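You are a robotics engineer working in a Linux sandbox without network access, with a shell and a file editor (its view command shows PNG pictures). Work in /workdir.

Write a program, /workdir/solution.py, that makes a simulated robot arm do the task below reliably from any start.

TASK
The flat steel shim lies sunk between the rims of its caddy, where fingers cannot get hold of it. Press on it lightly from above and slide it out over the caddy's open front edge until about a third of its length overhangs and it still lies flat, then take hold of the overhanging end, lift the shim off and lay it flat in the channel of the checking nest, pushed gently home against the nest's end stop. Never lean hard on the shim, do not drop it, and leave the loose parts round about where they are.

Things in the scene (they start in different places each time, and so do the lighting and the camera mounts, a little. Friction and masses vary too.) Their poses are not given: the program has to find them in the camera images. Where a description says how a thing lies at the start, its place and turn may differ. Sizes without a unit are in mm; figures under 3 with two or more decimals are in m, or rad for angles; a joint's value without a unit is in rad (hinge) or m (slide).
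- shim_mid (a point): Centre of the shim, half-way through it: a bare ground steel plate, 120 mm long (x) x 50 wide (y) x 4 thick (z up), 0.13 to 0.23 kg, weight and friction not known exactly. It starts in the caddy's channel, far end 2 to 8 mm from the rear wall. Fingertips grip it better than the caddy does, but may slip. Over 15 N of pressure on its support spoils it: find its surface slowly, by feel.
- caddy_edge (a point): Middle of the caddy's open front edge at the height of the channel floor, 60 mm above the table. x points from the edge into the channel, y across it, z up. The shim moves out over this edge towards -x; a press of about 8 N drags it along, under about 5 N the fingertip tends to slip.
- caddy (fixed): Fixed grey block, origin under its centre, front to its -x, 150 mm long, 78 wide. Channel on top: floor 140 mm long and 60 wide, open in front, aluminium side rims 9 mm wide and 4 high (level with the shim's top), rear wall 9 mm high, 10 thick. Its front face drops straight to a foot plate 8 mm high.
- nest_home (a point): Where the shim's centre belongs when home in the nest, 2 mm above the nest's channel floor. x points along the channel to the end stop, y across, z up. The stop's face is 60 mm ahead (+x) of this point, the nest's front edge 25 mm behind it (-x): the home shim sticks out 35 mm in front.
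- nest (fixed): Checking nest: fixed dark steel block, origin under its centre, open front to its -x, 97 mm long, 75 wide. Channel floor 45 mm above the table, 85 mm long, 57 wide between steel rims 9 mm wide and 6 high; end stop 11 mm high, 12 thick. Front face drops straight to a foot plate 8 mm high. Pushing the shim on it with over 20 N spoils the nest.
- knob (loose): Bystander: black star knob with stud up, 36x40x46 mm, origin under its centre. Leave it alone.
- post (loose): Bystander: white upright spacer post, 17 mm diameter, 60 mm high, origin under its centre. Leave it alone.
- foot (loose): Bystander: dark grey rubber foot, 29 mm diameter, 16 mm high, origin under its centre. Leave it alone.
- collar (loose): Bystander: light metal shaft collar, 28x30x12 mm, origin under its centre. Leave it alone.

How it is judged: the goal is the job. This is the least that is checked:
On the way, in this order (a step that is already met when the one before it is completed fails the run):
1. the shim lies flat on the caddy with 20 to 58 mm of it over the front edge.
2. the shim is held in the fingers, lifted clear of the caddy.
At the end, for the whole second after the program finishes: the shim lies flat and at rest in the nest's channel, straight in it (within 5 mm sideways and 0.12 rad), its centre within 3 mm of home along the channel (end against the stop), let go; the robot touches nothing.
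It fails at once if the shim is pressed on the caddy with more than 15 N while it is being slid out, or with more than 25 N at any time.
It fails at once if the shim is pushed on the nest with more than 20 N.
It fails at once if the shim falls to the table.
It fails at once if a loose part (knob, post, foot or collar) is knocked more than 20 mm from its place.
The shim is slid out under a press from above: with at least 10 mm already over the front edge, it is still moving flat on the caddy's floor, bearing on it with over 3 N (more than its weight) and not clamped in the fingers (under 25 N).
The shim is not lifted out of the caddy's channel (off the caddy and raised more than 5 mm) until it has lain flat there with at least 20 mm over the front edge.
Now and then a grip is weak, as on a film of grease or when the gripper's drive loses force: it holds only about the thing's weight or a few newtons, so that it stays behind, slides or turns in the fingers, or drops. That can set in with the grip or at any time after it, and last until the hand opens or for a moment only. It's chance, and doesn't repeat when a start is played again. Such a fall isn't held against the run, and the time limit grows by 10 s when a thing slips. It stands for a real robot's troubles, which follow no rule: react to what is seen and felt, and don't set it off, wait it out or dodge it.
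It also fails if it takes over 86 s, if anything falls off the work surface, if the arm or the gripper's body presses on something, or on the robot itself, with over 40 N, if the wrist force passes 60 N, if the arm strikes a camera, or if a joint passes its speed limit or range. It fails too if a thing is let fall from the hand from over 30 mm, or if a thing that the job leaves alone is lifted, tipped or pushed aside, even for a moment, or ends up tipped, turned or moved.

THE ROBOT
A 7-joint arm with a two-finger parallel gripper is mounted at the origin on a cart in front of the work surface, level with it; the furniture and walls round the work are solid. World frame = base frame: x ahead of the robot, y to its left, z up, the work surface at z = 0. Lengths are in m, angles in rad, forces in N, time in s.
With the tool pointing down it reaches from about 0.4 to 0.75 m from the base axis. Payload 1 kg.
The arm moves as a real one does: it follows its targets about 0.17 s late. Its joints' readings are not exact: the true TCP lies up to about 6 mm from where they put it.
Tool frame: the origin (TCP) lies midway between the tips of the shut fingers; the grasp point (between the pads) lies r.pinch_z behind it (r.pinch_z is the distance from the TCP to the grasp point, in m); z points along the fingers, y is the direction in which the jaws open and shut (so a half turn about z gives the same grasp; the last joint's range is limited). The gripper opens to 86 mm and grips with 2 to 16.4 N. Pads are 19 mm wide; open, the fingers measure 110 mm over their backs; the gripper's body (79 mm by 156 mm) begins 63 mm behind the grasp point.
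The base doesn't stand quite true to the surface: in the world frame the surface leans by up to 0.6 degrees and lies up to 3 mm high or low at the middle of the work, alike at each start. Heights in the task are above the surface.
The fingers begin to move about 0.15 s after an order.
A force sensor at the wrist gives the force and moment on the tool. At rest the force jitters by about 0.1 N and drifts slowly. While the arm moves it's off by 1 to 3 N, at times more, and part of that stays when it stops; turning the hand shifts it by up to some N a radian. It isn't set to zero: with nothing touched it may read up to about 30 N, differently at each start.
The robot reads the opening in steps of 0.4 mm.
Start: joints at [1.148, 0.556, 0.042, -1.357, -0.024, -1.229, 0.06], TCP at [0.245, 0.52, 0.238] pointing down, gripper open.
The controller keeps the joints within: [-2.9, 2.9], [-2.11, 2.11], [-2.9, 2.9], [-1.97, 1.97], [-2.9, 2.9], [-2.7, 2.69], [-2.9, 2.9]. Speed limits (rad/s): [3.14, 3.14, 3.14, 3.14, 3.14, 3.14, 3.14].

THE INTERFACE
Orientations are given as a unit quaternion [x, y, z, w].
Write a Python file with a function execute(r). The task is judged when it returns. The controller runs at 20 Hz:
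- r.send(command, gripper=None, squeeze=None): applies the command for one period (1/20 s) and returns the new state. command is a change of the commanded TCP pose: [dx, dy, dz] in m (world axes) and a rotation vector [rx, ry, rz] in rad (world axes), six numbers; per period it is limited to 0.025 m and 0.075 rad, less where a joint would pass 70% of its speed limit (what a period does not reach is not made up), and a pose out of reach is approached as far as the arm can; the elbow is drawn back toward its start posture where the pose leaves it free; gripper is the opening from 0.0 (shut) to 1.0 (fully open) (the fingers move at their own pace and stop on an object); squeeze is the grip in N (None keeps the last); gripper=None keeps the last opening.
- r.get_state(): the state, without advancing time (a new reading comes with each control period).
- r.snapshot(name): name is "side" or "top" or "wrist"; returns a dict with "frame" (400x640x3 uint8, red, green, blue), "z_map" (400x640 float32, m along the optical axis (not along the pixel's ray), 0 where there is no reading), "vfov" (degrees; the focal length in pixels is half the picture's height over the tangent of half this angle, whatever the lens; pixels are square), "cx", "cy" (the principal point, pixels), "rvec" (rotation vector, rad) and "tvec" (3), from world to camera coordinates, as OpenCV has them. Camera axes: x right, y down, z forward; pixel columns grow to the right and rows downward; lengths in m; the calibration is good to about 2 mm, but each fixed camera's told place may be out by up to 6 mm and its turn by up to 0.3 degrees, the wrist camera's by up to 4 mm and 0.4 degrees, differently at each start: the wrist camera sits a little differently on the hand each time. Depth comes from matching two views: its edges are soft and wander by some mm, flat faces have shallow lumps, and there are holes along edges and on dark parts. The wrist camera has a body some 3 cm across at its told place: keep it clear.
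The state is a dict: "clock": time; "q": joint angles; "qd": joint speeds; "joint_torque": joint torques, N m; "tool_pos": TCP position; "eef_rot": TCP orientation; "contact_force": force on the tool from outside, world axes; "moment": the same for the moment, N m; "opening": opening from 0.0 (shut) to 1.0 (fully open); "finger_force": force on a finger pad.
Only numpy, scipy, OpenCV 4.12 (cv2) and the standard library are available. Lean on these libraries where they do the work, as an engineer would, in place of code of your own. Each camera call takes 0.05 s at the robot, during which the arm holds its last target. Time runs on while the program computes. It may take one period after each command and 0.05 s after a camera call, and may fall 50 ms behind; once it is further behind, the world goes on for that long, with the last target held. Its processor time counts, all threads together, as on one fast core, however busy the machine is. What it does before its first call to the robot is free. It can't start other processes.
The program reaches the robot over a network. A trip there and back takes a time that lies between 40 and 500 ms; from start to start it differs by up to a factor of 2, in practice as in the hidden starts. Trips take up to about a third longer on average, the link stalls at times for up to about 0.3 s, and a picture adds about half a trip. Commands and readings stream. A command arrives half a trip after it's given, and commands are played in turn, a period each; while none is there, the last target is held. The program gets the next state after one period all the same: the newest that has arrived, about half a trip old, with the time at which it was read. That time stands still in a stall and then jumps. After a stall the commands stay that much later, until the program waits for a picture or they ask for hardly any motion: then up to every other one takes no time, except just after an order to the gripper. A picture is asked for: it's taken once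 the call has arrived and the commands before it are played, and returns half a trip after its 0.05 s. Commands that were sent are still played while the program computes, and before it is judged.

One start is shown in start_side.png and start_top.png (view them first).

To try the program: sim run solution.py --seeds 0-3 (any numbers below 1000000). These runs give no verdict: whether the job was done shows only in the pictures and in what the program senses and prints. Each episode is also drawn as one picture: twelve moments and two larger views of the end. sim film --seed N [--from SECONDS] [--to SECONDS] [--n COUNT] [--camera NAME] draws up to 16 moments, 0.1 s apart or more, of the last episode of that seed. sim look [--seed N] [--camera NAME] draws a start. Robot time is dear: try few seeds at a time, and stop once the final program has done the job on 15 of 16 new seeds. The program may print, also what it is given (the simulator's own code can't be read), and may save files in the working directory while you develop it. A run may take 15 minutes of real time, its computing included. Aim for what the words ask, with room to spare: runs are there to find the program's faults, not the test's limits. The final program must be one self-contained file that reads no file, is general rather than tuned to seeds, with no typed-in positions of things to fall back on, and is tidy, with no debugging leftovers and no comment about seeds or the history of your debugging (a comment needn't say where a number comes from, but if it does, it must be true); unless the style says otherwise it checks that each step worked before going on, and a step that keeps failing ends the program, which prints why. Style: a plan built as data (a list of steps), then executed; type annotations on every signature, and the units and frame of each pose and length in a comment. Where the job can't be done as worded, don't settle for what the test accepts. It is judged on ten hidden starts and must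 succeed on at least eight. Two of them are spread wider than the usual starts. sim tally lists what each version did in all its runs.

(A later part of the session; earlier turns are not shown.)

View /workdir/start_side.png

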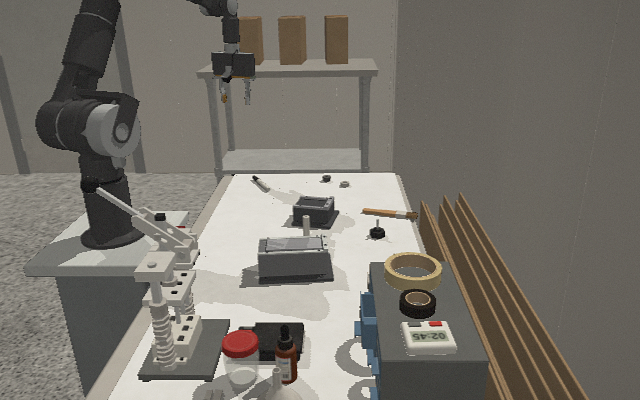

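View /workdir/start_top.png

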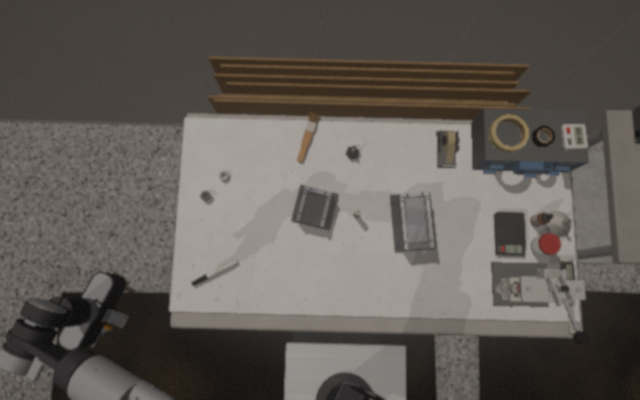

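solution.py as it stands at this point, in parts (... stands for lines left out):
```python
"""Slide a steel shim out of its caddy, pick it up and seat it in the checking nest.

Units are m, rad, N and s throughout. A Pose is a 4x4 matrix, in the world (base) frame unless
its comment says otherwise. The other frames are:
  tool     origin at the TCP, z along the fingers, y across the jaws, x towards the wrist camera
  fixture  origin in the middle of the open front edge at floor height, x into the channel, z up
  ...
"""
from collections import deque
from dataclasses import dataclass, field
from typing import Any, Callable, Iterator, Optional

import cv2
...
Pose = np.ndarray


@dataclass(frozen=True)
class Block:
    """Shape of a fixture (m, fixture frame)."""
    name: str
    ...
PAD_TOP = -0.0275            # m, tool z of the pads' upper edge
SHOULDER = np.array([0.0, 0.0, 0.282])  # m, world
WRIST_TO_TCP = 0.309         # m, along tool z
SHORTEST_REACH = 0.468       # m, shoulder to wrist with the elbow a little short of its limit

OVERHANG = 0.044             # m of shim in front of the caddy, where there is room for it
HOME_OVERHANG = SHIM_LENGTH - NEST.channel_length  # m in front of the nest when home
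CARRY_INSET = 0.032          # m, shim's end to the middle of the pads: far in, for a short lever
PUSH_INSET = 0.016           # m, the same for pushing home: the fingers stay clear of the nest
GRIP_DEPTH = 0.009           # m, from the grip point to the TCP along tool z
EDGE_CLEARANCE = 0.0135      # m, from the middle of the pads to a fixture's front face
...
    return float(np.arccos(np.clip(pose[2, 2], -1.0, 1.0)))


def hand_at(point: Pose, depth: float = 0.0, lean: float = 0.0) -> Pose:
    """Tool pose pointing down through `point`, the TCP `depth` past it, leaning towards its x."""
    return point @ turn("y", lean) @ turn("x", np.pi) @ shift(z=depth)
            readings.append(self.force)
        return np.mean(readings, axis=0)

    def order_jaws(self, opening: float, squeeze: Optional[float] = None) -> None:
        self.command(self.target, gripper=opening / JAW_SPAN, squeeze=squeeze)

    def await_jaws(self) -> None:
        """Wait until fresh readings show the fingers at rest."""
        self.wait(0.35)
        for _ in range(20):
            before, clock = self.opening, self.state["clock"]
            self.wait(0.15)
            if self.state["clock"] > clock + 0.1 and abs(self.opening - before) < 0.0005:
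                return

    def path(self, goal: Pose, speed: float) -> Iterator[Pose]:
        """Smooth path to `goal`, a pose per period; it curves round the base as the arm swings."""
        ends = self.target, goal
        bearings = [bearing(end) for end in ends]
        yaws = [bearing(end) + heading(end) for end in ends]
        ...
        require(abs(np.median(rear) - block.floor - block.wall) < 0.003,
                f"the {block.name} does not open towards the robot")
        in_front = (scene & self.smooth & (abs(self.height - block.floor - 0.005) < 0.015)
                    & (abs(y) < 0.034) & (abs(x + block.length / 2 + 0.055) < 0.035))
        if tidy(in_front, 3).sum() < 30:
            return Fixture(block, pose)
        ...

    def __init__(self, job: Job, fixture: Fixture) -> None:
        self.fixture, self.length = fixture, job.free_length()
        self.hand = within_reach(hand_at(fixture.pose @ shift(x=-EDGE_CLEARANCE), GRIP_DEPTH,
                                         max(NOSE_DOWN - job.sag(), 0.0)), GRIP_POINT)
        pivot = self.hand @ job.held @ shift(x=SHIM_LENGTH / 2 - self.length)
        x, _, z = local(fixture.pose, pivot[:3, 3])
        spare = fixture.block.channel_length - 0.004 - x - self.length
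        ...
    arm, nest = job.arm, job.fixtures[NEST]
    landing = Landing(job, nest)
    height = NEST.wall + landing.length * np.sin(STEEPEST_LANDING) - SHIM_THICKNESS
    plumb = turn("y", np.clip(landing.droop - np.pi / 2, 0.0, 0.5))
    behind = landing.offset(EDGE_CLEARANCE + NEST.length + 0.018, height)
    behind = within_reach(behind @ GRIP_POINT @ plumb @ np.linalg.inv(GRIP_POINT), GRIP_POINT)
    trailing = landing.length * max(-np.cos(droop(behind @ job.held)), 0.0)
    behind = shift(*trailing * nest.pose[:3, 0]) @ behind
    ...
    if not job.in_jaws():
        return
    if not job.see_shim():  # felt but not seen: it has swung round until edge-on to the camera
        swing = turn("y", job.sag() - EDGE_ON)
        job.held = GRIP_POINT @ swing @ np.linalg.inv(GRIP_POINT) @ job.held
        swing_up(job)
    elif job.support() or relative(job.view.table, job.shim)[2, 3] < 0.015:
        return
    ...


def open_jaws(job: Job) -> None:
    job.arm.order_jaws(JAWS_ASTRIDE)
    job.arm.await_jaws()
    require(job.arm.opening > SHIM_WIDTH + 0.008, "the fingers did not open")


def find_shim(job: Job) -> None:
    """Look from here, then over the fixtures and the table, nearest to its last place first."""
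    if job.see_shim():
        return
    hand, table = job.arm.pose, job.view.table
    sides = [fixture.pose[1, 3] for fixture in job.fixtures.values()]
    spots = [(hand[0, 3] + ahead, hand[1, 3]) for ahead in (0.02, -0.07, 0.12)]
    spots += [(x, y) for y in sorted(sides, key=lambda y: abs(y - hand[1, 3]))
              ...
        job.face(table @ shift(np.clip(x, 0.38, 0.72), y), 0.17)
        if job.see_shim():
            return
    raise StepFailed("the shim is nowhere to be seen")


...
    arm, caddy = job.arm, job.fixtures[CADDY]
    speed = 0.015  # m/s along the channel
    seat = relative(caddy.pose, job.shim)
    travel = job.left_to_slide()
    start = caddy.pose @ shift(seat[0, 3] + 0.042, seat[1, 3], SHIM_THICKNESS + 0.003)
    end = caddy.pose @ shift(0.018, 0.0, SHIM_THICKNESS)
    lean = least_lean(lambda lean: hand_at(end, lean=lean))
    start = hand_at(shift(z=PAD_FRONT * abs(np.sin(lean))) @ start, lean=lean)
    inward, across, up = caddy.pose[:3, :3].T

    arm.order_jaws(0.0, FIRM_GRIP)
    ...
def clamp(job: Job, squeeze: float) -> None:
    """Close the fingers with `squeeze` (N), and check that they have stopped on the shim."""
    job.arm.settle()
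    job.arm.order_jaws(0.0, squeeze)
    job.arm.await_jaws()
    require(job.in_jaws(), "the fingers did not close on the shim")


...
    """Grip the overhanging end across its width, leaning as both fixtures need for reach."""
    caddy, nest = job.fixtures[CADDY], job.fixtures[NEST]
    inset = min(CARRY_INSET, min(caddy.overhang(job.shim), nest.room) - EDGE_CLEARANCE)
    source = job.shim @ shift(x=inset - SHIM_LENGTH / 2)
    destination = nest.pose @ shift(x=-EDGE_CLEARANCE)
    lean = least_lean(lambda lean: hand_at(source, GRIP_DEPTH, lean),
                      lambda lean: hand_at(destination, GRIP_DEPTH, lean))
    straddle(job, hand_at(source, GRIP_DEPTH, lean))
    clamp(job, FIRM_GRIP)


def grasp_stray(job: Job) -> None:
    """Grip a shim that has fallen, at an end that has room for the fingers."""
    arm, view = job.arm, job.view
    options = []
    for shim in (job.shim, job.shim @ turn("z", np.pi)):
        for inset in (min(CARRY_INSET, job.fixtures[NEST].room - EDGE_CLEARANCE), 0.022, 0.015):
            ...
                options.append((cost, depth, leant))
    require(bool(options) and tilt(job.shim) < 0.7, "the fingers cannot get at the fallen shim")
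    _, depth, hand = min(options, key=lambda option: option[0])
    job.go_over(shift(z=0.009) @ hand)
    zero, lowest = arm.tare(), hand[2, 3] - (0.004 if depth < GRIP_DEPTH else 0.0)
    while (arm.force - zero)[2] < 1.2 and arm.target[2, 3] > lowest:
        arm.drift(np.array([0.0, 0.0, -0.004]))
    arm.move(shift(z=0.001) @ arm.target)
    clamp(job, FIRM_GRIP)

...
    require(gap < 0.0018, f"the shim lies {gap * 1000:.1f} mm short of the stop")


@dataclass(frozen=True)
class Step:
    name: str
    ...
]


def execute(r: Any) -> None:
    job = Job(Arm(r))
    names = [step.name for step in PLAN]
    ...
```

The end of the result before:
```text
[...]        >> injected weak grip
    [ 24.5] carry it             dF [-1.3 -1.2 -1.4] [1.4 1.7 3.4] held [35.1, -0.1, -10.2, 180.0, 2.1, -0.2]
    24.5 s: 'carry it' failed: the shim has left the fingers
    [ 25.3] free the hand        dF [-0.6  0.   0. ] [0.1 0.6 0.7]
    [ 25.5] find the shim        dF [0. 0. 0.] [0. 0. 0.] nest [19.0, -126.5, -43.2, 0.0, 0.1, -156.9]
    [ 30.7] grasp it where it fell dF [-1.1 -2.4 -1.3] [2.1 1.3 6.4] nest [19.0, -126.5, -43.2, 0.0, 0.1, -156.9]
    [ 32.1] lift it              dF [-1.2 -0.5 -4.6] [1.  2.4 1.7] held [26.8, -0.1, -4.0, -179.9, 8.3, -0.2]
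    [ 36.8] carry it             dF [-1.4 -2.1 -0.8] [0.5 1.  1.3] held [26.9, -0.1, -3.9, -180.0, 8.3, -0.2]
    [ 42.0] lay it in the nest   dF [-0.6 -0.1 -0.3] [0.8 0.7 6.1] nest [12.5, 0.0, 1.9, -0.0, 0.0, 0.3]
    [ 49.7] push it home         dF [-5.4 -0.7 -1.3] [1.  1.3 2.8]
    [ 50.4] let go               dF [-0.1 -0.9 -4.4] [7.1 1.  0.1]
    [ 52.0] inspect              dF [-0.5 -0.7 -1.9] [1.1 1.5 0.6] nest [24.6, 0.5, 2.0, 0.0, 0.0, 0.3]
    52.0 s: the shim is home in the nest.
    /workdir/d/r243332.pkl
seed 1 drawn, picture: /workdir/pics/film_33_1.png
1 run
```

```bash
cd /workdir; python3 - <<'E'
import pickle,numpy as np
from solution import *
o=pickle.load(open('d/r242205.pkl','rb'))
for tag,n,s,st in o['shots']:
  if n!='wrist' or 'locate' in tag: continue
  H=camera_pose(s)@np.linalg.inv(o['told']); v=View(s,H@o['mount']); sc=v.apart_from_hand(H,.086)
  p=local(o['fix']['nest'],v.points[sc&v.smooth&(v.height>.058)&(v.height<.063)]); p=p[(p[:,0]<-.04)&(p[:,0]>-.08)&(abs(p[:,1])<.02)]
  if len(p)>20: print(tag,len(p),(np.percentile(p[:,:2],[2,50,98],axis=0)*1e3).T.round(1).tolist())
E
sim tally | tail -8
```

View /workdir/pics/film_31_2.png

```text
survey the nest 200 [[-58.1, -50.1, -44.4], [-16.2, -9.6, -2.3]]
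survey the caddy 218 [[-59.4, -53.0, -46.4], [-14.3, -5.8, -0.4]]
find the shim 219 [[-59.2, -52.5, -46.1], [-13.6, -5.9, -0.3]]
slide it out 292 [[-60.6, -53.3, -46.8], [-15.5, -7.0, -0.3]]
carry it 222 [[-59.6, -53.4, -47.1], [-15.6, -6.4, 0.3]]
carry it 142 [[-58.1, -49.9, -44.3], [-15.3, -8.7, -3.1]]
set it down 232 [[-59.4, -54.9, -49.9], [-16.0, -8.6, -1.6]]
find the shim 544 [[-59.6, -50.9, -45.0], [-15.5, -8.8, -2.0]]
inspect 196 [[-58.1, -50.5, -44.3], [-15.6, -9.0, -3.0]]
version 2, p1.py: 2 runs, on seeds 0-1; peak wrist force 19 N, highest fall 0 mm, largest shift of a thing to be left alone 0 mm
version 3, harness.py: 2 runs, on seeds 0-1; peak wrist force 10 N, highest fall 0 mm, largest shift of a thing to be left alone 0 mm
version 4, harness.py: 3 runs, on seeds 1-3; peak wrist force 10 N, highest fall 0 mm, largest shift of a thing to be left alone 0 mm
version 5, cap.py: 2 runs, on seeds 1,4; peak wrist force 9 N, highest fall 0 mm, largest shift of a thing to be left alone 0 mm
version 6, fB.py: 2 runs, on seeds 2; peak wrist force 11 N, highest fall 28 mm, largest shift of a thing to be left alone 55 mm
version 7, fD.py: 2 runs, on seeds 5-6; peak wrist force 18 N, highest fall 0 mm, largest shift of a thing to be left alone 0 mm
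version 8, fC.py: 2 runs, on seeds 1; peak wrist force 9 N, highest fall 61 mm, largest shift of a thing to be left alone 0 mm
The program as it stands hasn't run.
```

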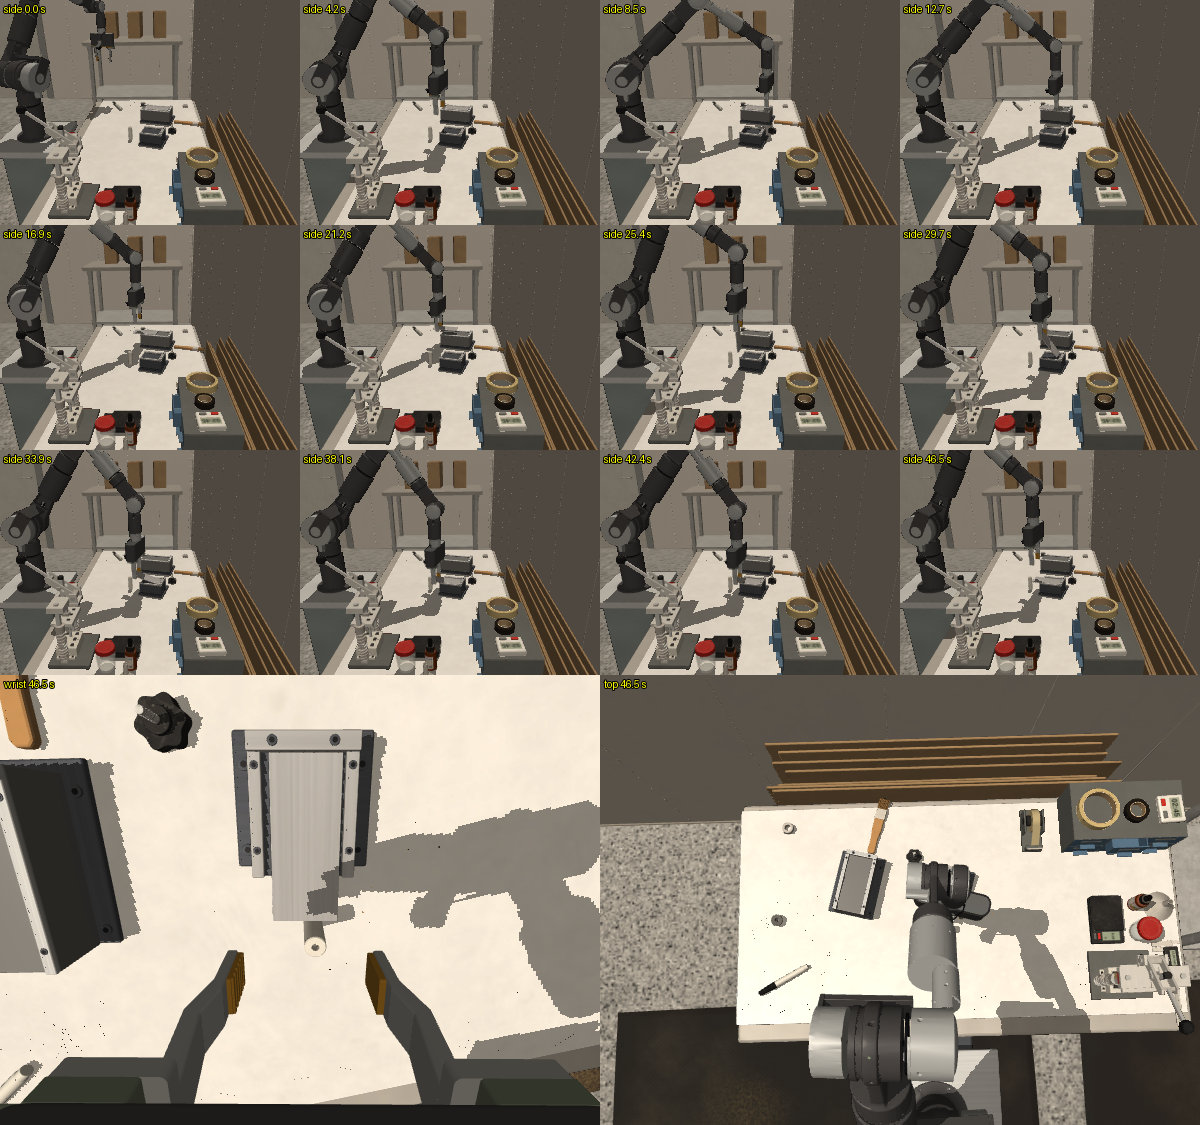

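```bash
cd /workdir; python3 - <<'E'
exec(open('ed.py').read())
between("def hand_at(","\n\n# -----",'''def hand_at(point: Pose, depth: float = 0.0) -> Pose:
    """Tool pose pointing down through `point`, with the TCP `depth` (m) past it."""
    return point @ turn("x", np.pi) @ shift(z=depth)


def leant(hand: Pose, pivot: Pose, lean: float) -> Pose:
    """`hand` with its wrist leant towards tool x by `lean` (rad) about `pivot` (tool frame)."""
    return hand @ pivot @ turn("y", -lean) @ np.linalg.inv(pivot)


def least_lean(hands: list[Pose], pivot: Pose) -> float:
    """Smallest lean (rad) at which the elbow can fold enough for all these tool poses."""
    for size in np.arange(0.0, 0.55, 0.01):
        for lean in (size, -size):
            wrists = [(leant(hand, pivot, lean) @ shift(z=-WRIST_TO_TCP))[:3, 3] for hand in hands]
            if np.linalg.norm(wrists - SHOULDER, axis=1).min() >= SHORTEST_REACH:
                return float(lean)
    raise StepFailed("the place is too near the robot's base")


def within_reach(hand: Pose, pivot: Pose) -> Pose:
    """`hand`, leant about `pivot` (tool frame) no further than reach demands."""
    return leant(hand, pivot, least_lean([hand], pivot))
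''')
between("    def order_jaws(","    def path(",'''    def order_jaws(self, opening: float, squeeze: Optional[float] = None) -> None:
        """Send the fingers off to `opening` (m), with `squeeze` (N) if given."""
        self.command(self.target, gripper=opening / JAW_SPAN, squeeze=squeeze)

    def set_jaws(self, opening: float, squeeze: Optional[float] = None) -> None:
        """The same, and wait until they are there or have closed on something."""
        self.order_jaws(opening, squeeze)
        for _ in range(round(2.0 / PERIOD)):
            self.wait(PERIOD)
            stopped = opening < self.opening and self.state["finger_force"] > 1.0
            if stopped or abs(self.opening - opening) < 0.002:
                break
        self.wait(0.2)

''')
rep("    job.arm.order_jaws(JAWS_ASTRIDE)\n    job.arm.await_jaws()\n","    job.arm.set_jaws(JAWS_ASTRIDE)\n")
rep("    job.arm.order_jaws(0.0, squeeze)\n    job.arm.await_jaws()\n","    job.arm.set_jaws(0.0, squeeze)\n")
rep('''        self.hand = within_reach(hand_at(fixture.pose @ shift(x=-EDGE_CLEARANCE), GRIP_DEPTH,
                                         max(NOSE_DOWN - job.sag(), 0.0)), GRIP_POINT)
''','''        upright = hand_at(fixture.pose @ shift(x=-EDGE_CLEARANCE), GRIP_DEPTH)
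        level = leant(upright, GRIP_POINT, max(NOSE_DOWN - job.sag(), 0.0))
        self.hand = within_reach(level, GRIP_POINT)
''')
rep('''    plumb = turn("y", np.clip(landing.droop - np.pi / 2, 0.0, 0.5))
''','''    overswing = np.clip(landing.droop - np.pi / 2, 0.0, 0.5)  # rad, taken out by leaning back
''')
rep("within_reach(behind @ GRIP_POINT @ plumb @ np.linalg.inv(GRIP_POINT), GRIP_POINT)","within_reach(leant(behind, GRIP_POINT, -overswing), GRIP_POINT)")
rep('''        swing = turn("y", job.sag() - EDGE_ON)
        job.held = GRIP_POINT @ swing @ np.linalg.inv(GRIP_POINT) @ job.held
''','''        job.held = leant(shift(), GRIP_POINT, EDGE_ON - job.sag()) @ job.held
''')
rep('''    lean = least_lean(lambda lean: hand_at(end, lean=lean))
    start = hand_at(shift(z=PAD_FRONT * abs(np.sin(lean))) @ start, lean=lean)
''','''    fingertip_edge = shift(x=PAD_FRONT)  # tool frame: what touches when the hand leans
    start = leant(hand_at(start), fingertip_edge, least_lean([hand_at(end)], fingertip_edge))
''')
between("    source = job.shim @ shift(x=inset","    clamp(job, FIRM_GRIP)",'''    source = hand_at(job.shim @ shift(x=inset - SHIM_LENGTH / 2), GRIP_DEPTH)
    destination = hand_at(nest.pose @ shift(x=-EDGE_CLEARANCE), GRIP_DEPTH)
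    straddle(job, leant(source, GRIP_POINT, least_lean([source, destination], GRIP_POINT)))
''')
between("    options = []","    job.go_over(shift(z=0.009)",'''    deepest = min(CARRY_INSET, job.fixtures[NEST].room - EDGE_CLEARANCE)
    costs, grips = [], []
    for shim in (job.shim, job.shim @ turn("z", np.pi)):
        for inset in (deepest, 0.022, 0.015):  # m from that end
            grip = shim @ shift(x=inset - SHIM_LENGTH / 2)
            depth = min(GRIP_DEPTH, local(view.table, grip[:3, 3])[2])  # m, at most to the table
            square = hand_at(grip, depth)
            if abs(heading(square)) < LARGEST_HEADING and view.room_for_hand(square, job.scene):
                hand = within_reach(square, shift(z=-depth))
                lean = tilt(relative(square, hand))
                costs.append(10 * lean + 0.3 * abs(heading(hand)) - 100 * inset)
                grips.append((hand, depth))
    require(bool(grips) and tilt(job.shim) < 0.7, "the fingers cannot get at the fallen shim")
    hand, depth = grips[np.argmin(costs)]
''')
rep("SHORTEST_REACH = ","LARGEST_HEADING = 2.75       # rad, turn of the hand that the last joint allows either way\nSHORTEST_REACH = ")
between("    sides = [fixture.pose","    raise StepFailed(\"the shim is nowhere",'''    near, far = BENCH_X[0] + 0.10, BENCH_X[1] - 0.12  # m, world x to which the camera is aimed
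    spots = [(hand[0, 3] + ahead, hand[1, 3]) for ahead in (0.02, -0.07, 0.12)]  # m, world
    spots += [(x, fixture.pose[1, 3]) for fixture in job.fixtures.values()
              for x in np.linspace(near, far, 3)]
    for x, y in spots:
        job.face(table @ shift(np.clip(x, near, far), y), 0.17)
        if job.see_shim():
            return
''')
rep("Look from here, then over the fixtures and the table, nearest to its last place first.","Look from here, then from higher up: round the hand first, then round the fixtures.")
rep("travel = job.left_to_slide()","travel = job.left_to_slide() + 0.002  # m, with the slip of the fingertips")
rep("(abs(y) < 0.034)","(abs(y) < 0.05)")
rep("PUSH_INSET = 0.016","PUSH_INSET = 0.018")
between("@dataclass(frozen=True)\nclass Step:","def execute",'''def always(job: Job) -> bool:
    return True


def jaws_not_open(job: Job) -> bool:
    return job.arm.opening < SHIM_WIDTH + 0.008


def astray(job: Job) -> bool:
    return job.support() is None


def outside_nest(job: Job) -> bool:
    return not job.lies_in(NEST)


@dataclass(frozen=True)
class Step:
    name: str
    action: Callable[[Job], None]    # raises StepFailed when its check fails
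    resume_at: Optional[str] = None  # the step to go on from then; by default the same one
    needed: Callable[[Job], bool] = always
    tries: int = 3


RECOVER = "set it down"
PLAN = [
    Step("locate the fixtures", locate_fixtures),
    Step("survey the nest", partial(survey, block=NEST)),
    Step("survey the caddy", partial(survey, block=CADDY)),
    Step(RECOVER, set_down, needed=Job.in_jaws),
    Step("free the hand", open_jaws, needed=jaws_not_open),
    Step("find the shim", find_shim, tries=2),
    Step("slide it out", slide_out, RECOVER, needed=Job.sunk),
    Step("grasp the overhang", grasp_overhang, RECOVER, needed=partial(Job.lies_in, block=CADDY)),
    Step("grasp it where it fell", grasp_stray, RECOVER, needed=astray),
    Step("lift it", lift, RECOVER, needed=outside_nest, tries=4),
    Step("carry it", carry, RECOVER, needed=outside_nest),
    Step("lay it in the nest", lay, RECOVER, needed=Job.in_jaws),
    Step("push it home", push_home, RECOVER),
    Step("let go", open_jaws),
    Step("inspect", inspect, RECOVER),
]


''')
rep('require(job.arm.opening > SHIM_WIDTH + 0.008, ','require(not jaws_not_open(job), ')
s=s.replace("require(not jaws_not_open(job), ","require(not jaws_narrow(job), ").replace("jaws_not_open","jaws_narrow")
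rep("from typing","from functools import partial\nfrom typing")
rep("Units are m, rad, N and s throughout. A Pose","Units are m, rad, N and s throughout, also for bare numbers. A Pose")
rep('''A Pose is a 4x4 matrix, in the world (base) frame unless
its comment says otherwise. The other frames are:''','''A Pose is a 4x4 matrix, in the
world (base) frame unless its comment says otherwise. The other frames are:''')
save()
E
grep -n lambda solution.py; awk 'length>100{print FILENAME": "FNR}' solution.py; sed -n '/^class Job/,$p' solution.py
```

```bash
cd /workdir; sim run harness.py --seeds 8,10,11,13 | grep -v "locate\|drawn"
```

```text
solution.py: 373
solution.py: 498
solution.py: 630
class Job:
    """What is known so far."""
    arm: Arm
    told_mount: Pose = field(default_factory=shift)  # wrist camera as told, tool frame
    mount: Pose = field(default_factory=shift)       # wrist camera as measured, tool frame
    fixtures: dict[Block, Fixture] = field(default_factory=dict)
    shim: Pose = field(default_factory=shift)        # where it was last seen
    held: Pose = field(default_factory=shift)        # the same in the tool frame
    view: Optional[View] = None                      # the latest wrist picture
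    scene: Optional[Array] = None                    # its pixels that do not show the gripper

    def photograph(self) -> Pose:
        """Take a wrist picture; returns the tool's pose at that moment."""
        shot = self.arm.robot.snapshot("wrist")
        self.arm.wait(PERIOD)
        hand = camera_pose(shot) @ np.linalg.inv(self.told_mount)
        self.view = View(shot, hand @ self.mount)
        self.scene = self.view.apart_from_hand(hand, self.arm.opening)
        return hand

    def see_shim(self) -> bool:
        """Look for the shim from where the hand is, and note its pose if it is in sight."""
        hand = self.photograph()
        shim = self.view.find_shim(self.scene, list(self.fixtures.values()))
        if shim is None:
            return False
        self.shim = shim
        support = self.support()
        near_end = (support.pose @ shift(x=-SHIM_LENGTH) if support else hand)[:3, 3]
        if local(shim, near_end)[0] > 0:
            self.shim = shim @ turn("z", np.pi)
        if self.in_jaws() and self.shim[:3, 1] @ hand[:3, 1] > 0:  # swung round, underside seen
            self.shim = self.shim @ turn("x", np.pi)
        self.held = relative(hand, self.shim)
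        return True

    def support(self) -> Optional[Fixture]:
        """The fixture in whose channel the shim was last seen lying flat, if any."""
        return next((one for one in self.fixtures.values() if one.holds(self.shim)), None)

    def lies_in(self, block: Block) -> bool:
        return self.fixtures[block].holds(self.shim)

    def channel_below(self) -> Optional[Fixture]:
        """The fixture onto whose floor the held shim can be lowered as it is, if any."""
        if droop(self.shim) > STEEPEST_LANDING + 0.2:
            return None
        return next((one for one in self.fixtures.values() if one.lies_under(self.far_end())), None)

    def left_to_slide(self) -> float:
        """How much further the shim should come out of the caddy (m)."""
        caddy = self.fixtures[CADDY]
        return min(OVERHANG, caddy.room) - caddy.overhang(self.shim)

    def sunk(self) -> bool:
        """Whether the shim lies too far inside the caddy for a good grip."""
        return self.lies_in(CADDY) and self.left_to_slide() > 0.006

    def far_end(self) -> Array:
        """Middle of the shim's free end as last seen (m, world)."""
        return (self.shim @ shift(x=SHIM_LENGTH / 2))[:3, 3]

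    def free_length(self) -> float:
        """Length of the held shim from the grip point to its far end (m)."""
        return SHIM_LENGTH / 2 - relative(self.held, GRIP_POINT)[0, 3]

    def sag(self) -> float:
        """Angle (rad) by which the held shim would droop with the hand pointing straight down."""
        return droop(turn("x", np.pi) @ self.held)

    def in_jaws(self) -> bool:
        return abs(self.arm.opening - SHIM_WIDTH) < 0.004

    def check_grip(self) -> None:
        """Fail unless the shim is felt and seen to be in the fingers, about square to them."""
        require(self.in_jaws(), "the shim has left the fingers")
        require(self.see_shim(), "the shim is not seen in the fingers")
        require(self.sag() < GREATEST_DROOP, "the shim has turned in the fingers")

    def go_over(self, goal: Pose) -> None:
        """Bring the empty hand to rest at `goal`, crossing above the things on the table."""
        arm = self.arm
        far = np.linalg.norm(goal[:2, 3] - arm.target[:2, 3]) > 0.12
        arm.rise_to(0.11 if far else min(goal[2, 3], 0.08))
        if goal[2, 3] < 0.07:
            arm.move(shift(z=0.08 - goal[2, 3]) @ goal)
        arm.arrive(goal)

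    def face(self, subject: Pose, distance: float = 0.085) -> None:
        """Put `subject` in the clear part of the wrist picture, `distance` past the fingertips."""
        self.go_over(within_reach(hand_at(subject) @ shift(x=-0.055, z=-distance),
                                  shift(x=0.055, z=distance)))


class Landing:
    """The way down for the held shim, level or drooping, until it lies flat in a fixture."""

    def __init__(self, job: Job, fixture: Fixture) -> None:
        self.fixture, self.length = fixture, job.free_length()
        upright = hand_at(fixture.pose @ shift(x=-EDGE_CLEARANCE), GRIP_DEPTH)
        level = leant(upright, GRIP_POINT, max(NOSE_DOWN - job.sag(), 0.0))
        self.hand = within_reach(level, GRIP_POINT)
        pivot = self.hand @ job.held @ shift(x=SHIM_LENGTH / 2 - self.length)
        x, _, z = local(fixture.pose, pivot[:3, 3])
        spare = fixture.block.channel_length - 0.004 - x - self.length
        self.hand = self.offset(min(spare, 0.0), SHIM_THICKNESS / 2 - z)  # the final tool pose
        self.droop = droop(self.hand @ job.held)

    def offset(self, inward: float, height: float) -> Pose:
        """The final tool pose, moved `inward` along the channel and up by `height` (m)."""
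        return shift(*self.fixture.pose[:3, :3] @ [inward, 0.0, height]) @ self.hand

    def at(self, height: float) -> Pose:
        """Tool pose at `height` (m) on an arc that keeps the far end short of its final place."""
        rise = np.clip(height, 0.0, self.length * np.sin(np.clip(self.droop, 0.0, STEEPEST_LANDING)))
        return self.offset(0.7 * (self.length - np.sqrt(self.length ** 2 - rise ** 2)), height)

    def height_of(self, hand: Pose) -> float:
        """Height of a tool pose above the final one (m)."""
        return float((hand[:3, 3] - self.hand[:3, 3]) @ self.fixture.pose[:3, 2])

    def descend(self, arm: Arm, lowest: float = -0.004, limit: float = 5.0) -> None:
        """Go down, ever more slowly, until the floor is felt or the height is `lowest` (m)."""
        height = self.height_of(arm.target)
        arm.move(self.at(height), 0.05, limit=7.0)
        arm.settle()
        zero = arm.tare()
        while height > lowest:
            load = (arm.force - zero) @ self.fixture.pose[:3, 2]
            left = self.height_of(arm.pose)
            if left < -0.001 or (left < 0.002 and load > 0.7):
                break
            arm.guard(zero, limit)
            height -= np.clip(0.8 * height, 0.003, 0.025) * PERIOD
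            arm.command(self.at(height))
        arm.wait(0.15)


def locate_fixtures(job: Job) -> None:
    """Calibrate the wrist camera on the fingers, and spot both fixtures from overhead."""
    robot = job.arm.robot
    shot = robot.snapshot("wrist")
    job.told_mount = relative(job.arm.pose, camera_pose(shot))
    job.mount = mount_error(shot, job.told_mount) @ job.told_mount
    shot = robot.snapshot("top")
    view = View(shot, camera_pose(shot))
    job.fixtures = {block: view.spot_fixture(block) for block in (CADDY, NEST)}


def survey(job: Job, block: Block) -> None:
    rough = job.fixtures[block]
    job.face(rough.pose @ shift(x=block.length / 2 - 0.01))
    job.photograph()
    job.fixtures[block] = job.view.measure_fixture(rough, job.scene)


def swing_up(job: Job) -> None:
    """Draw a dangling shim across the nest's end stop, which swings it up to a slant."""
    arm, nest = job.arm, job.fixtures[NEST]
    landing = Landing(job, nest)
    height = NEST.wall + landing.length * np.sin(STEEPEST_LANDING) - SHIM_THICKNESS
    overswing = np.clip(landing.droop - np.pi / 2, 0.0, 0.5)  # rad, taken out by leaning back
    behind = landing.offset(EDGE_CLEARANCE + NEST.length + 0.018, height)
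    behind = within_reach(leant(behind, GRIP_POINT, -overswing), GRIP_POINT)
    trailing = landing.length * max(-np.cos(droop(behind @ job.held)), 0.0)
    behind = shift(*trailing * nest.pose[:3, 0]) @ behind
    arm.rise_to(CARRY_HEIGHT, 0.1)
    arm.move(shift(z=CARRY_HEIGHT - behind[2, 3]) @ behind, 0.15)
    require(job.in_jaws(), "the shim has left the fingers")
    arm.move(behind, 0.05, limit=7.0)
    arm.move(landing.at(height), 0.04, limit=9.0)
    arm.wait(0.3)
    require(job.in_jaws() and job.see_shim(), "the shim is not seen in the fingers")


def set_down(job: Job) -> None:
    """Lay a shim that has turned in the fingers flat again, in the channel under it or the nest."""
    job.arm.settle()
    if not job.in_jaws():
        return
    if not job.see_shim():  # felt but not seen: it has swung round until edge-on to the camera
        job.held = leant(shift(), GRIP_POINT, EDGE_ON - job.sag()) @ job.held
        swing_up(job)
    elif job.support() or relative(job.view.table, job.shim)[2, 3] < 0.015:
        return
    elif not job.channel_below():
        swing_up(job)
    fixture = job.channel_below()
    require(fixture is not None, "the shim's far end is not over a channel")
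    landing = Landing(job, fixture)
    if landing.droop > GREATEST_DROOP:
        landing.descend(job.arm, lowest=0.25 * landing.length, limit=8.0)
        require(job.in_jaws() and job.see_shim(), "the shim is not seen in the fingers")
        landing = Landing(job, fixture)
    landing.descend(job.arm)


def open_jaws(job: Job) -> None:
    job.arm.set_jaws(JAWS_ASTRIDE)
    require(not jaws_narrow(job), "the fingers did not open")


def find_shim(job: Job) -> None:
    """Look from here, then from higher up: round the hand first, then round the fixtures."""
    if job.see_shim():
        return
    hand, table = job.arm.pose, job.view.table
    near, far = BENCH_X[0] + 0.10, BENCH_X[1] - 0.12  # m, world x to which the camera is aimed
    spots = [(hand[0, 3] + ahead, hand[1, 3]) for ahead in (0.02, -0.07, 0.12)]  # m, world
    spots += [(x, fixture.pose[1, 3]) for fixture in job.fixtures.values()
              for x in np.linspace(near, far, 3)]
    for x, y in spots:
        job.face(table @ shift(np.clip(x, near, far), y), 0.17)
        if job.see_shim():
            return
    raise StepFailed("the shim is nowhere to be seen")


def slide_out(job: Job) -> None:
    """Land the shut fingertips on the shim while already moving, and drag it under a light press.

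    Starting the drag from rest would reverse the friction in the shoulder and double the press.
    """
    arm, caddy = job.arm, job.fixtures[CADDY]
    speed = 0.015  # m/s along the channel
    seat = relative(caddy.pose, job.shim)
    travel = job.left_to_slide() + 0.002  # m, with the slip of the fingertips
    start = caddy.pose @ shift(seat[0, 3] + 0.042, seat[1, 3], SHIM_THICKNESS + 0.003)
    end = caddy.pose @ shift(0.018, 0.0, SHIM_THICKNESS)
    fingertip_edge = shift(x=PAD_FRONT)  # tool frame: what touches when the hand leans
    start = leant(hand_at(start), fingertip_edge, least_lean([hand_at(end)], fingertip_edge))
    inward, across, up = caddy.pose[:3, :3].T

    arm.order_jaws(0.0, FIRM_GRIP)
    job.go_over(shift(*(0.008 * (up + inward))) @ start)
    zero = arm.tare()
    arm.move(start, 0.02, limit=5.0)
    dragged_from, clock = -np.inf, arm.state["clock"]
    for _ in range(round(10.0 / PERIOD)):
        press = (arm.force - zero) @ up
        x, y, _ = local(caddy.pose, arm.pose[:3, 3])
        if press > 5.5:
            dragged_from = max(dragged_from, x)
        bound_for = local(caddy.pose, arm.target[:3, 3])[0]
        if bound_for < max(0.018, dragged_from - travel) or press > 12.0:
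            break
        fresh, clock = arm.state["clock"] > clock, arm.state["clock"]
        arm.drift(-speed * inward + fresh * (0.0004 * (press - PRESS) * up - 0.5 * y * across))
    arm.move(shift(z=0.02) @ arm.target, 0.06)
    arm.order_jaws(JAWS_ASTRIDE)
    job.face(caddy.pose @ shift(x=0.025))
    require(job.see_shim() and job.lies_in(CADDY), "the shim is not seen flat on the caddy")
    require(not job.sunk(), "the shim does not overhang enough")


def straddle(job: Job, hand: Pose) -> None:
    """Bring the open fingers astride the shim at `hand`, from above unless they nearly are."""
    if np.linalg.norm(local(hand, job.arm.target[:3, 3]) / [0.03, 0.005, 0.008]) > 1.0:
        job.go_over(shift(z=0.025) @ hand)
    job.arm.move(hand, 0.025, limit=6.0)


def clamp(job: Job, squeeze: float) -> None:
    """Close the fingers with `squeeze` (N), and check that they have stopped on the shim."""
    job.arm.settle()
    job.arm.set_jaws(0.0, squeeze)
    require(job.in_jaws(), "the fingers did not close on the shim")


def grasp_overhang(job: Job) -> None:
    """Grip the overhanging end across its width, leaning as both fixtures need for reach."""
    caddy, nest = job.fixtures[CADDY], job.fixtures[NEST]
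    inset = min(CARRY_INSET, min(caddy.overhang(job.shim), nest.room) - EDGE_CLEARANCE)
    source = hand_at(job.shim @ shift(x=inset - SHIM_LENGTH / 2), GRIP_DEPTH)
    destination = hand_at(nest.pose @ shift(x=-EDGE_CLEARANCE), GRIP_DEPTH)
    straddle(job, leant(source, GRIP_POINT, least_lean([source, destination], GRIP_POINT)))
    clamp(job, FIRM_GRIP)


def grasp_stray(job: Job) -> None:
    """Grip a shim that has fallen, at an end that has room for the fingers."""
    arm, view = job.arm, job.view
    deepest = min(CARRY_INSET, job.fixtures[NEST].room - EDGE_CLEARANCE)
    costs, grips = [], []
    for shim in (job.shim, job.shim @ turn("z", np.pi)):
        for inset in (deepest, 0.022, 0.015):  # m from that end
            grip = shim @ shift(x=inset - SHIM_LENGTH / 2)
            depth = min(GRIP_DEPTH, local(view.table, grip[:3, 3])[2])  # m, at most to the table
            square = hand_at(grip, depth)
            if abs(heading(square)) < LARGEST_HEADING and view.room_for_hand(square, job.scene):
                hand = within_reach(square, shift(z=-depth))
                lean = tilt(relative(square, hand))
                costs.append(10 * lean + 0.3 * abs(heading(hand)) - 100 * inset)
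                grips.append((hand, depth))
    require(bool(grips) and tilt(job.shim) < 0.7, "the fingers cannot get at the fallen shim")
    hand, depth = grips[np.argmin(costs)]
    job.go_over(shift(z=0.009) @ hand)
    zero, lowest = arm.tare(), hand[2, 3] - (0.004 if depth < GRIP_DEPTH else 0.0)
    while (arm.force - zero)[2] < 1.2 and arm.target[2, 3] > lowest:
        arm.drift(np.array([0.0, 0.0, -0.004]))
    arm.move(shift(z=0.001) @ arm.target)
    clamp(job, FIRM_GRIP)


def lift(job: Job) -> None:
    """Raise the shim gently; if its far end has not come along, put it back."""
    arm = job.arm
    gripped_at, lowest = arm.target, job.shim[2, 3] - SHIM_LENGTH / 2 * abs(job.shim[2, 0])
    arm.rise_to(gripped_at[2, 3] + 0.022, 0.02)
    require(job.in_jaws() and job.see_shim(), "the shim has stayed behind")
    if job.far_end()[2] < lowest + 0.004:
        arm.move(shift(z=0.001) @ gripped_at, 0.012, limit=5.0)
        raise StepFailed("the shim has turned in the fingers")


def carry(job: Job) -> None:
    """Take the shim over the nest, looking at it after each leg."""
    arm, nest = job.arm, job.fixtures[NEST]
    arm.rise_to(CARRY_HEIGHT, 0.1)
    job.check_grip()
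    landing = Landing(job, nest)
    arm.move(landing.at(CARRY_HEIGHT - landing.hand[2, 3]), 0.17)
    job.check_grip()
    arm.move(landing.at(0.085), 0.06)
    job.check_grip()
    landing = Landing(job, nest)
    arm.move(landing.at(0.014 + landing.length * np.sin(landing.droop)), 0.07, limit=7.0)
    job.check_grip()


def lay(job: Job) -> None:
    Landing(job, job.fixtures[NEST]).descend(job.arm)
    open_jaws(job)
    require(job.see_shim() and job.lies_in(NEST), "the shim does not lie flat in the nest")


def push_home(job: Job) -> None:
    """Hold the shim lightly by its very end and push it along until the stop is felt."""
    arm, nest = job.arm, job.fixtures[NEST]
    gap = nest.overhang(job.shim) - HOME_OVERHANG
    grip = job.shim @ shift(x=PUSH_INSET - SHIM_LENGTH / 2)
    straddle(job, within_reach(hand_at(grip, GRIP_DEPTH), GRIP_POINT))
    clamp(job, LIGHT_GRIP)
    zero, start, inward = arm.tare(), arm.pose[:3, 3], nest.pose[:3, 0]
    for _ in range(round((gap + 0.015) / 0.004 / PERIOD)):
        push, travel = (zero - arm.force) @ inward, (arm.pose[:3, 3] - start) @ inward
        if push > (2.5 if travel > gap - 0.002 else 6.0) or travel > gap + 0.002:
            break
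        arm.drift(0.004 * inward)
    arm.wait(0.15)
    travel, strain = (arm.pose[:3, 3] - start) @ inward, (arm.target - arm.pose)[:3, 3] @ inward
    arm.move(shift(*(-0.6 * max(strain, 0.0) * inward)) @ arm.target)  # or it springs on opening
    require(travel > gap - 0.003, "the shim stuck short of the stop")


def inspect(job: Job) -> None:
    """Withdraw, and see that the shim lies flat against the stop."""
    nest = job.fixtures[NEST]
    job.face(nest.pose @ shift(x=0.025))
    require(job.see_shim() and job.lies_in(NEST), "the shim does not lie flat in the nest")
    gap = nest.overhang(job.shim) - HOME_OVERHANG
    require(gap < 0.0018, f"the shim lies {gap * 1000:.1f} mm short of the stop")


def always(job: Job) -> bool:
    return True


def jaws_narrow(job: Job) -> bool:
    return job.arm.opening < SHIM_WIDTH + 0.008


def astray(job: Job) -> bool:
    return job.support() is None


def outside_nest(job: Job) -> bool:
    return not job.lies_in(NEST)


@dataclass(frozen=True)
class Step:
    name: str
    action: Callable[[Job], None]    # raises StepFailed when its check fails
    resume_at: Optional[str] = None  # the step to go on from then; by default the same one
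    needed: Callable[[Job], bool] = always
    tries: int = 3


RECOVER = "set it down"
PLAN = [
    Step("locate the fixtures", locate_fixtures),
    Step("survey the nest", partial(survey, block=NEST)),
    Step("survey the caddy", partial(survey, block=CADDY)),
    Step(RECOVER, set_down, needed=Job.in_jaws),
    Step("free the hand", open_jaws, needed=jaws_narrow),
    Step("find the shim", find_shim, tries=2),
    Step("slide it out", slide_out, RECOVER, needed=Job.sunk),
    Step("grasp the overhang", grasp_overhang, RECOVER, needed=partial(Job.lies_in, block=CADDY)),
    Step("grasp it where it fell", grasp_stray, RECOVER, needed=astray),
    Step("lift it", lift, RECOVER, needed=outside_nest, tries=4),
    Step("carry it", carry, RECOVER, needed=outside_nest),
    Step("lay it in the nest", lay, RECOVER, needed=Job.in_jaws),
    Step("push it home", push_home, RECOVER),
    Step("let go", open_jaws),
    Step("inspect", inspect, RECOVER),
]


def execute(r: Any) -> None:
    job = Job(Arm(r))
    names = [step.name for step in PLAN]
    failures = dict.fromkeys(names, 0)
    index = 0
    while index < len(PLAN):
        step = PLAN[index]
        try:
            if step.needed(job):
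                step.action(job)
            index += 1
        except StepFailed as reason:
            failures[step.name] += 1
            print(f"{job.arm.state['clock']:.1f} s: '{step.name}' failed: {reason}")
            if failures[step.name] >= step.tries:
                print(f"Giving up: '{step.name}' failed {step.tries} times.")
                return
            index = names.index(step.resume_at or step.name)
    print(f"{job.arm.state['clock']:.1f} s: the shim is home in the nest.")
```

```text
seed 8: ran (40.02 s, 0.17 s of it while the program computed)
  peaks (forces smoothed over 0.04 s; joint_speed as a share of its limit): {'wrist_N': 8.85, 'joint_speed': 0.2}
  printed:
    [  4.5] survey the nest      dF [-2.7 -1.2 -1.6] [2.1 2.7 0.7] [419.4, -69.6, 47.4, -0.1, -0.5, -5.3] room [inf, inf]
    [  7.1] survey the caddy     dF [-1.  -2.2 -1.2] [0.7 1.3 1.2] [480.7, 245.4, 63.8, 0.1, -0.6, 9.6] room [inf, inf]
    [  7.3] find the shim        dF [0. 0. 0.] [0. 0. 0.] caddy [73.6, -1.5, 2.0, -0.0, 0.0, -1.3]
    [ 16.9] slide it out         dF [-1.9 -1.  -1.4] [3.7 1.7 8.7] caddy [15.9, -0.7, 2.2, -0.0, 0.0, -0.3]
    [ 19.9] grasp the overhang   dF [-1.6 -1.1 -0.4] [1.  0.8 1.8]
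    [ 21.3] lift it              dF [-0.5 -0.8 -2.6] [0.7 0.3 0.2] held [28.8, -0.0, -14.3, 179.9, 10.4, -0.1]
    [ 26.9] carry it             dF [-1.1 -0.9 -1.4] [2.1 1.8 1.4] held [28.8, -0.1, -14.3, 179.9, 10.4, -0.1]
    [ 31.4] lay it in the nest   dF [-0.1 -0.9 -0.1] [0.6 0.  1.9] nest [15.6, -0.0, 2.0, -0.0, 0.0, 0.2]
    [ 36.4] push it home         dF [-5.4 -0.3 -1.4] [0.4 0.7 0.4]
    [ 37.0] let go               dF [-0.1 -1.1 -0.4] [5.7 0.9 1.8]
    [ 38.6] inspect              dF [-1.3 -0.6 -2.2] [1.1 1.2 0.4] nest [24.5, -0.7, 2.0, -0.0, -0.0, 0.3]
    38.6 s: the shim is home in the nest.
    /workdir/d/r244489.pkl
seed 10: ran (43.0 s, 0.18 s of it while the program computed)
  peaks (forces smoothed over 0.04 s; joint_speed as a share of its limit): {'wrist_N': 9.38, 'joint_speed': 0.36}
  printed:
    [  6.2] survey the nest      dF [-1.9 -1.4 -2.3] [2.  1.9 1.4] [448.1, -241.3, 47.1, 0.1, -0.5, 11.3] room [inf, inf]
    [  8.9] survey the caddy     dF [-0.8 -2.8 -1.6] [1.4 1.7 1.3] [470.7, 75.0, 63.0, 0.6, -0.6, -12.4] room [inf, inf]
    [  9.1] find the shim        dF [0. 0. 0.] [0. 0. 0.] caddy [76.3, 1.8, 2.0, 0.1, 0.0, 0.2]
    [ 18.9] slide it out         dF [-1.7 -1.7 -1.1] [4.1 1.2 8.7] caddy [15.9, 1.9, 2.2, 0.1, 0.0, 0.1]
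    [ 22.0] grasp the overhang   dF [-1.1 -0.7 -0.3] [0.7 1.1 1.8]
    [ 23.3] lift it              dF [-0.2 -0.2 -3.2] [1.1 0.9 0.3] held [28.4, 0.1, -8.7, 179.9, -0.6, 0.2]
    [ 28.7] carry it             dF [-1.1 -1.2 -1. ] [1.3 1.5 1.8] held [27.4, 0.1, 0.3, 178.8, -13.4, -0.1]
    [ 34.1] lay it in the nest   dF [-1.2 -0.9 -0. ] [0.4 0.  2.7] nest [15.1, -0.0, 2.1, 0.0, 0.0, 0.2]
    [ 39.3] push it home         dF [-4.8 -0.3 -1.9] [0.6 0.7 0.8]
    [ 39.9] let go               dF [-0.7 -1.3 -2.1] [6.4 0.8 1. ]
    [ 41.6] inspect              dF [-0.1 -0.9 -0.8] [1.5 0.8 1.2] nest [24.6, -0.1, 2.1, 0.0, 0.0, 0.2]
    41.6 s: the shim is home in the nest.
    /workdir/d/r244474.pkl
seed 11: ran (40.78 s, 0.17 s of it while the program computed)
  peaks (forces smoothed over 0.04 s; joint_speed as a share of its limit): {'wrist_N': 9.5, 'joint_speed': 0.29}
  printed:
    [  4.6] survey the nest      dF [-2.3 -1.8 -2. ] [1.7 1.7 2.2] [378.3, -201.9, 47.0, -0.2, -0.5, -13.0] room [inf, inf]
    [  7.3] survey the caddy     dF [-2.2 -2.  -1.7] [0.8 1.4 0.8] [462.3, 102.4, 63.3, 0.1, -0.5, -16.8] room [inf, inf]
    [  7.5] find the shim        dF [0. 0. 0.] [0. 0. 0.] caddy [74.6, -0.9, 2.0, 0.0, 0.0, 0.7]
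    [ 17.7] slide it out         dF [-1.8 -2.  -1. ] [3.8 1.1 9.2] caddy [14.4, 1.0, 2.1, 0.1, 0.1, 1.8]
    [ 20.7] grasp the overhang   dF [-1.1 -0.7 -0.9] [0.3 0.9 1.4]
    [ 22.0] lift it              dF [-0.4 -0.1 -1.9] [0.6 0.8 0.2] held [27.2, 0.1, -13.7, 179.8, 10.0, -0.2]
    [ 27.4] carry it             dF [-1.2 -1.4 -1.1] [1.2 1.3 1.5] held [27.2, 0.1, -13.7, 179.8, 10.0, -0.1]
    [ 31.9] lay it in the nest   dF [-0.5 -0.4 -0.2] [0.3 0.3 1.8] nest [13.8, -0.1, 2.0, -0.0, 0.0, 0.2]
    [ 37.2] push it home         dF [-4.6 -0.7 -1.2] [1.  1.7 2. ]
    [ 37.8] let go               dF [-0.6 -3.4 -1.3] [6.1 0.5 0.8]
    [ 39.4] inspect              dF [-1.1 -1.  -1.8] [1.8 1.  0.3] nest [24.5, -0.6, 2.0, 0.0, 0.0, 0.1]
    39.4 s: the shim is home in the nest.
    /workdir/d/r244480.pkl
seed 13: ran (41.63 s, 0.18 s of it while the program computed)
  peaks (forces smoothed over 0.04 s; joint_speed as a share of its limit): {'wrist_N': 9.07, 'joint_speed': 0.25}
  printed:
    [  3.9] survey the nest      dF [-1.8 -1.8 -1.9] [1.9 3.2 1.6] [609.7, 266.6, 49.5, 0.3, -0.7, -17.3] room [inf, inf]
    [  6.7] survey the caddy     dF [-1.4 -1.7 -1.4] [1.9 1.6 1.1] [418.1, -230.7, 61.7, -0.1, -0.8, -8.6] room [inf, inf]
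    [  6.8] find the shim        dF [0. 0. 0.] [0. 0. 0.] caddy [76.7, -1.4, 2.0, -0.1, -0.0, -1.6]
    [ 16.7] slide it out         dF [-1.3 -1.2 -1.1] [3.7 1.  8.7] caddy [14.6, -0.4, 2.4, -0.0, 0.0, -0.3]
    [ 19.8] grasp the overhang   dF [-1.1 -0.6 -1.3] [0.4 1.1 1. ]
    [ 21.1] lift it              dF [-0.4 -0.3 -2.8] [1.  0.8 0.3] held [26.6, 0.0, -9.0, 179.9, -0.4, -0.1]
    [ 28.2] carry it             dF [-1.5 -1.8 -1.3] [1.3 1.9 1.3] held [26.7, 0.0, -8.9, 179.9, -0.4, -0.1]
    [ 32.9] lay it in the nest   dF [-0.3 -0.5 -0.7] [0.6 0.2 2. ] nest [13.8, 0.2, 2.1, 0.0, 0.0, 0.1]
    [ 38.0] push it home         dF [-5.5 -0.3 -1.6] [0.1 1.1 2.4]
    [ 38.6] let go               dF [-0.8 -1.9 -3.1] [7.  0.1 0.3]
    [ 40.3] inspect              dF [-1.  -0.4 -1.6] [0.3 0.9 0.6] nest [24.3, 0.2, 2.1, 0.0, 0.0, 0.2]
    40.3 s: the shim is home in the nest.
    /workdir/d/r244474.pkl
4 run
```

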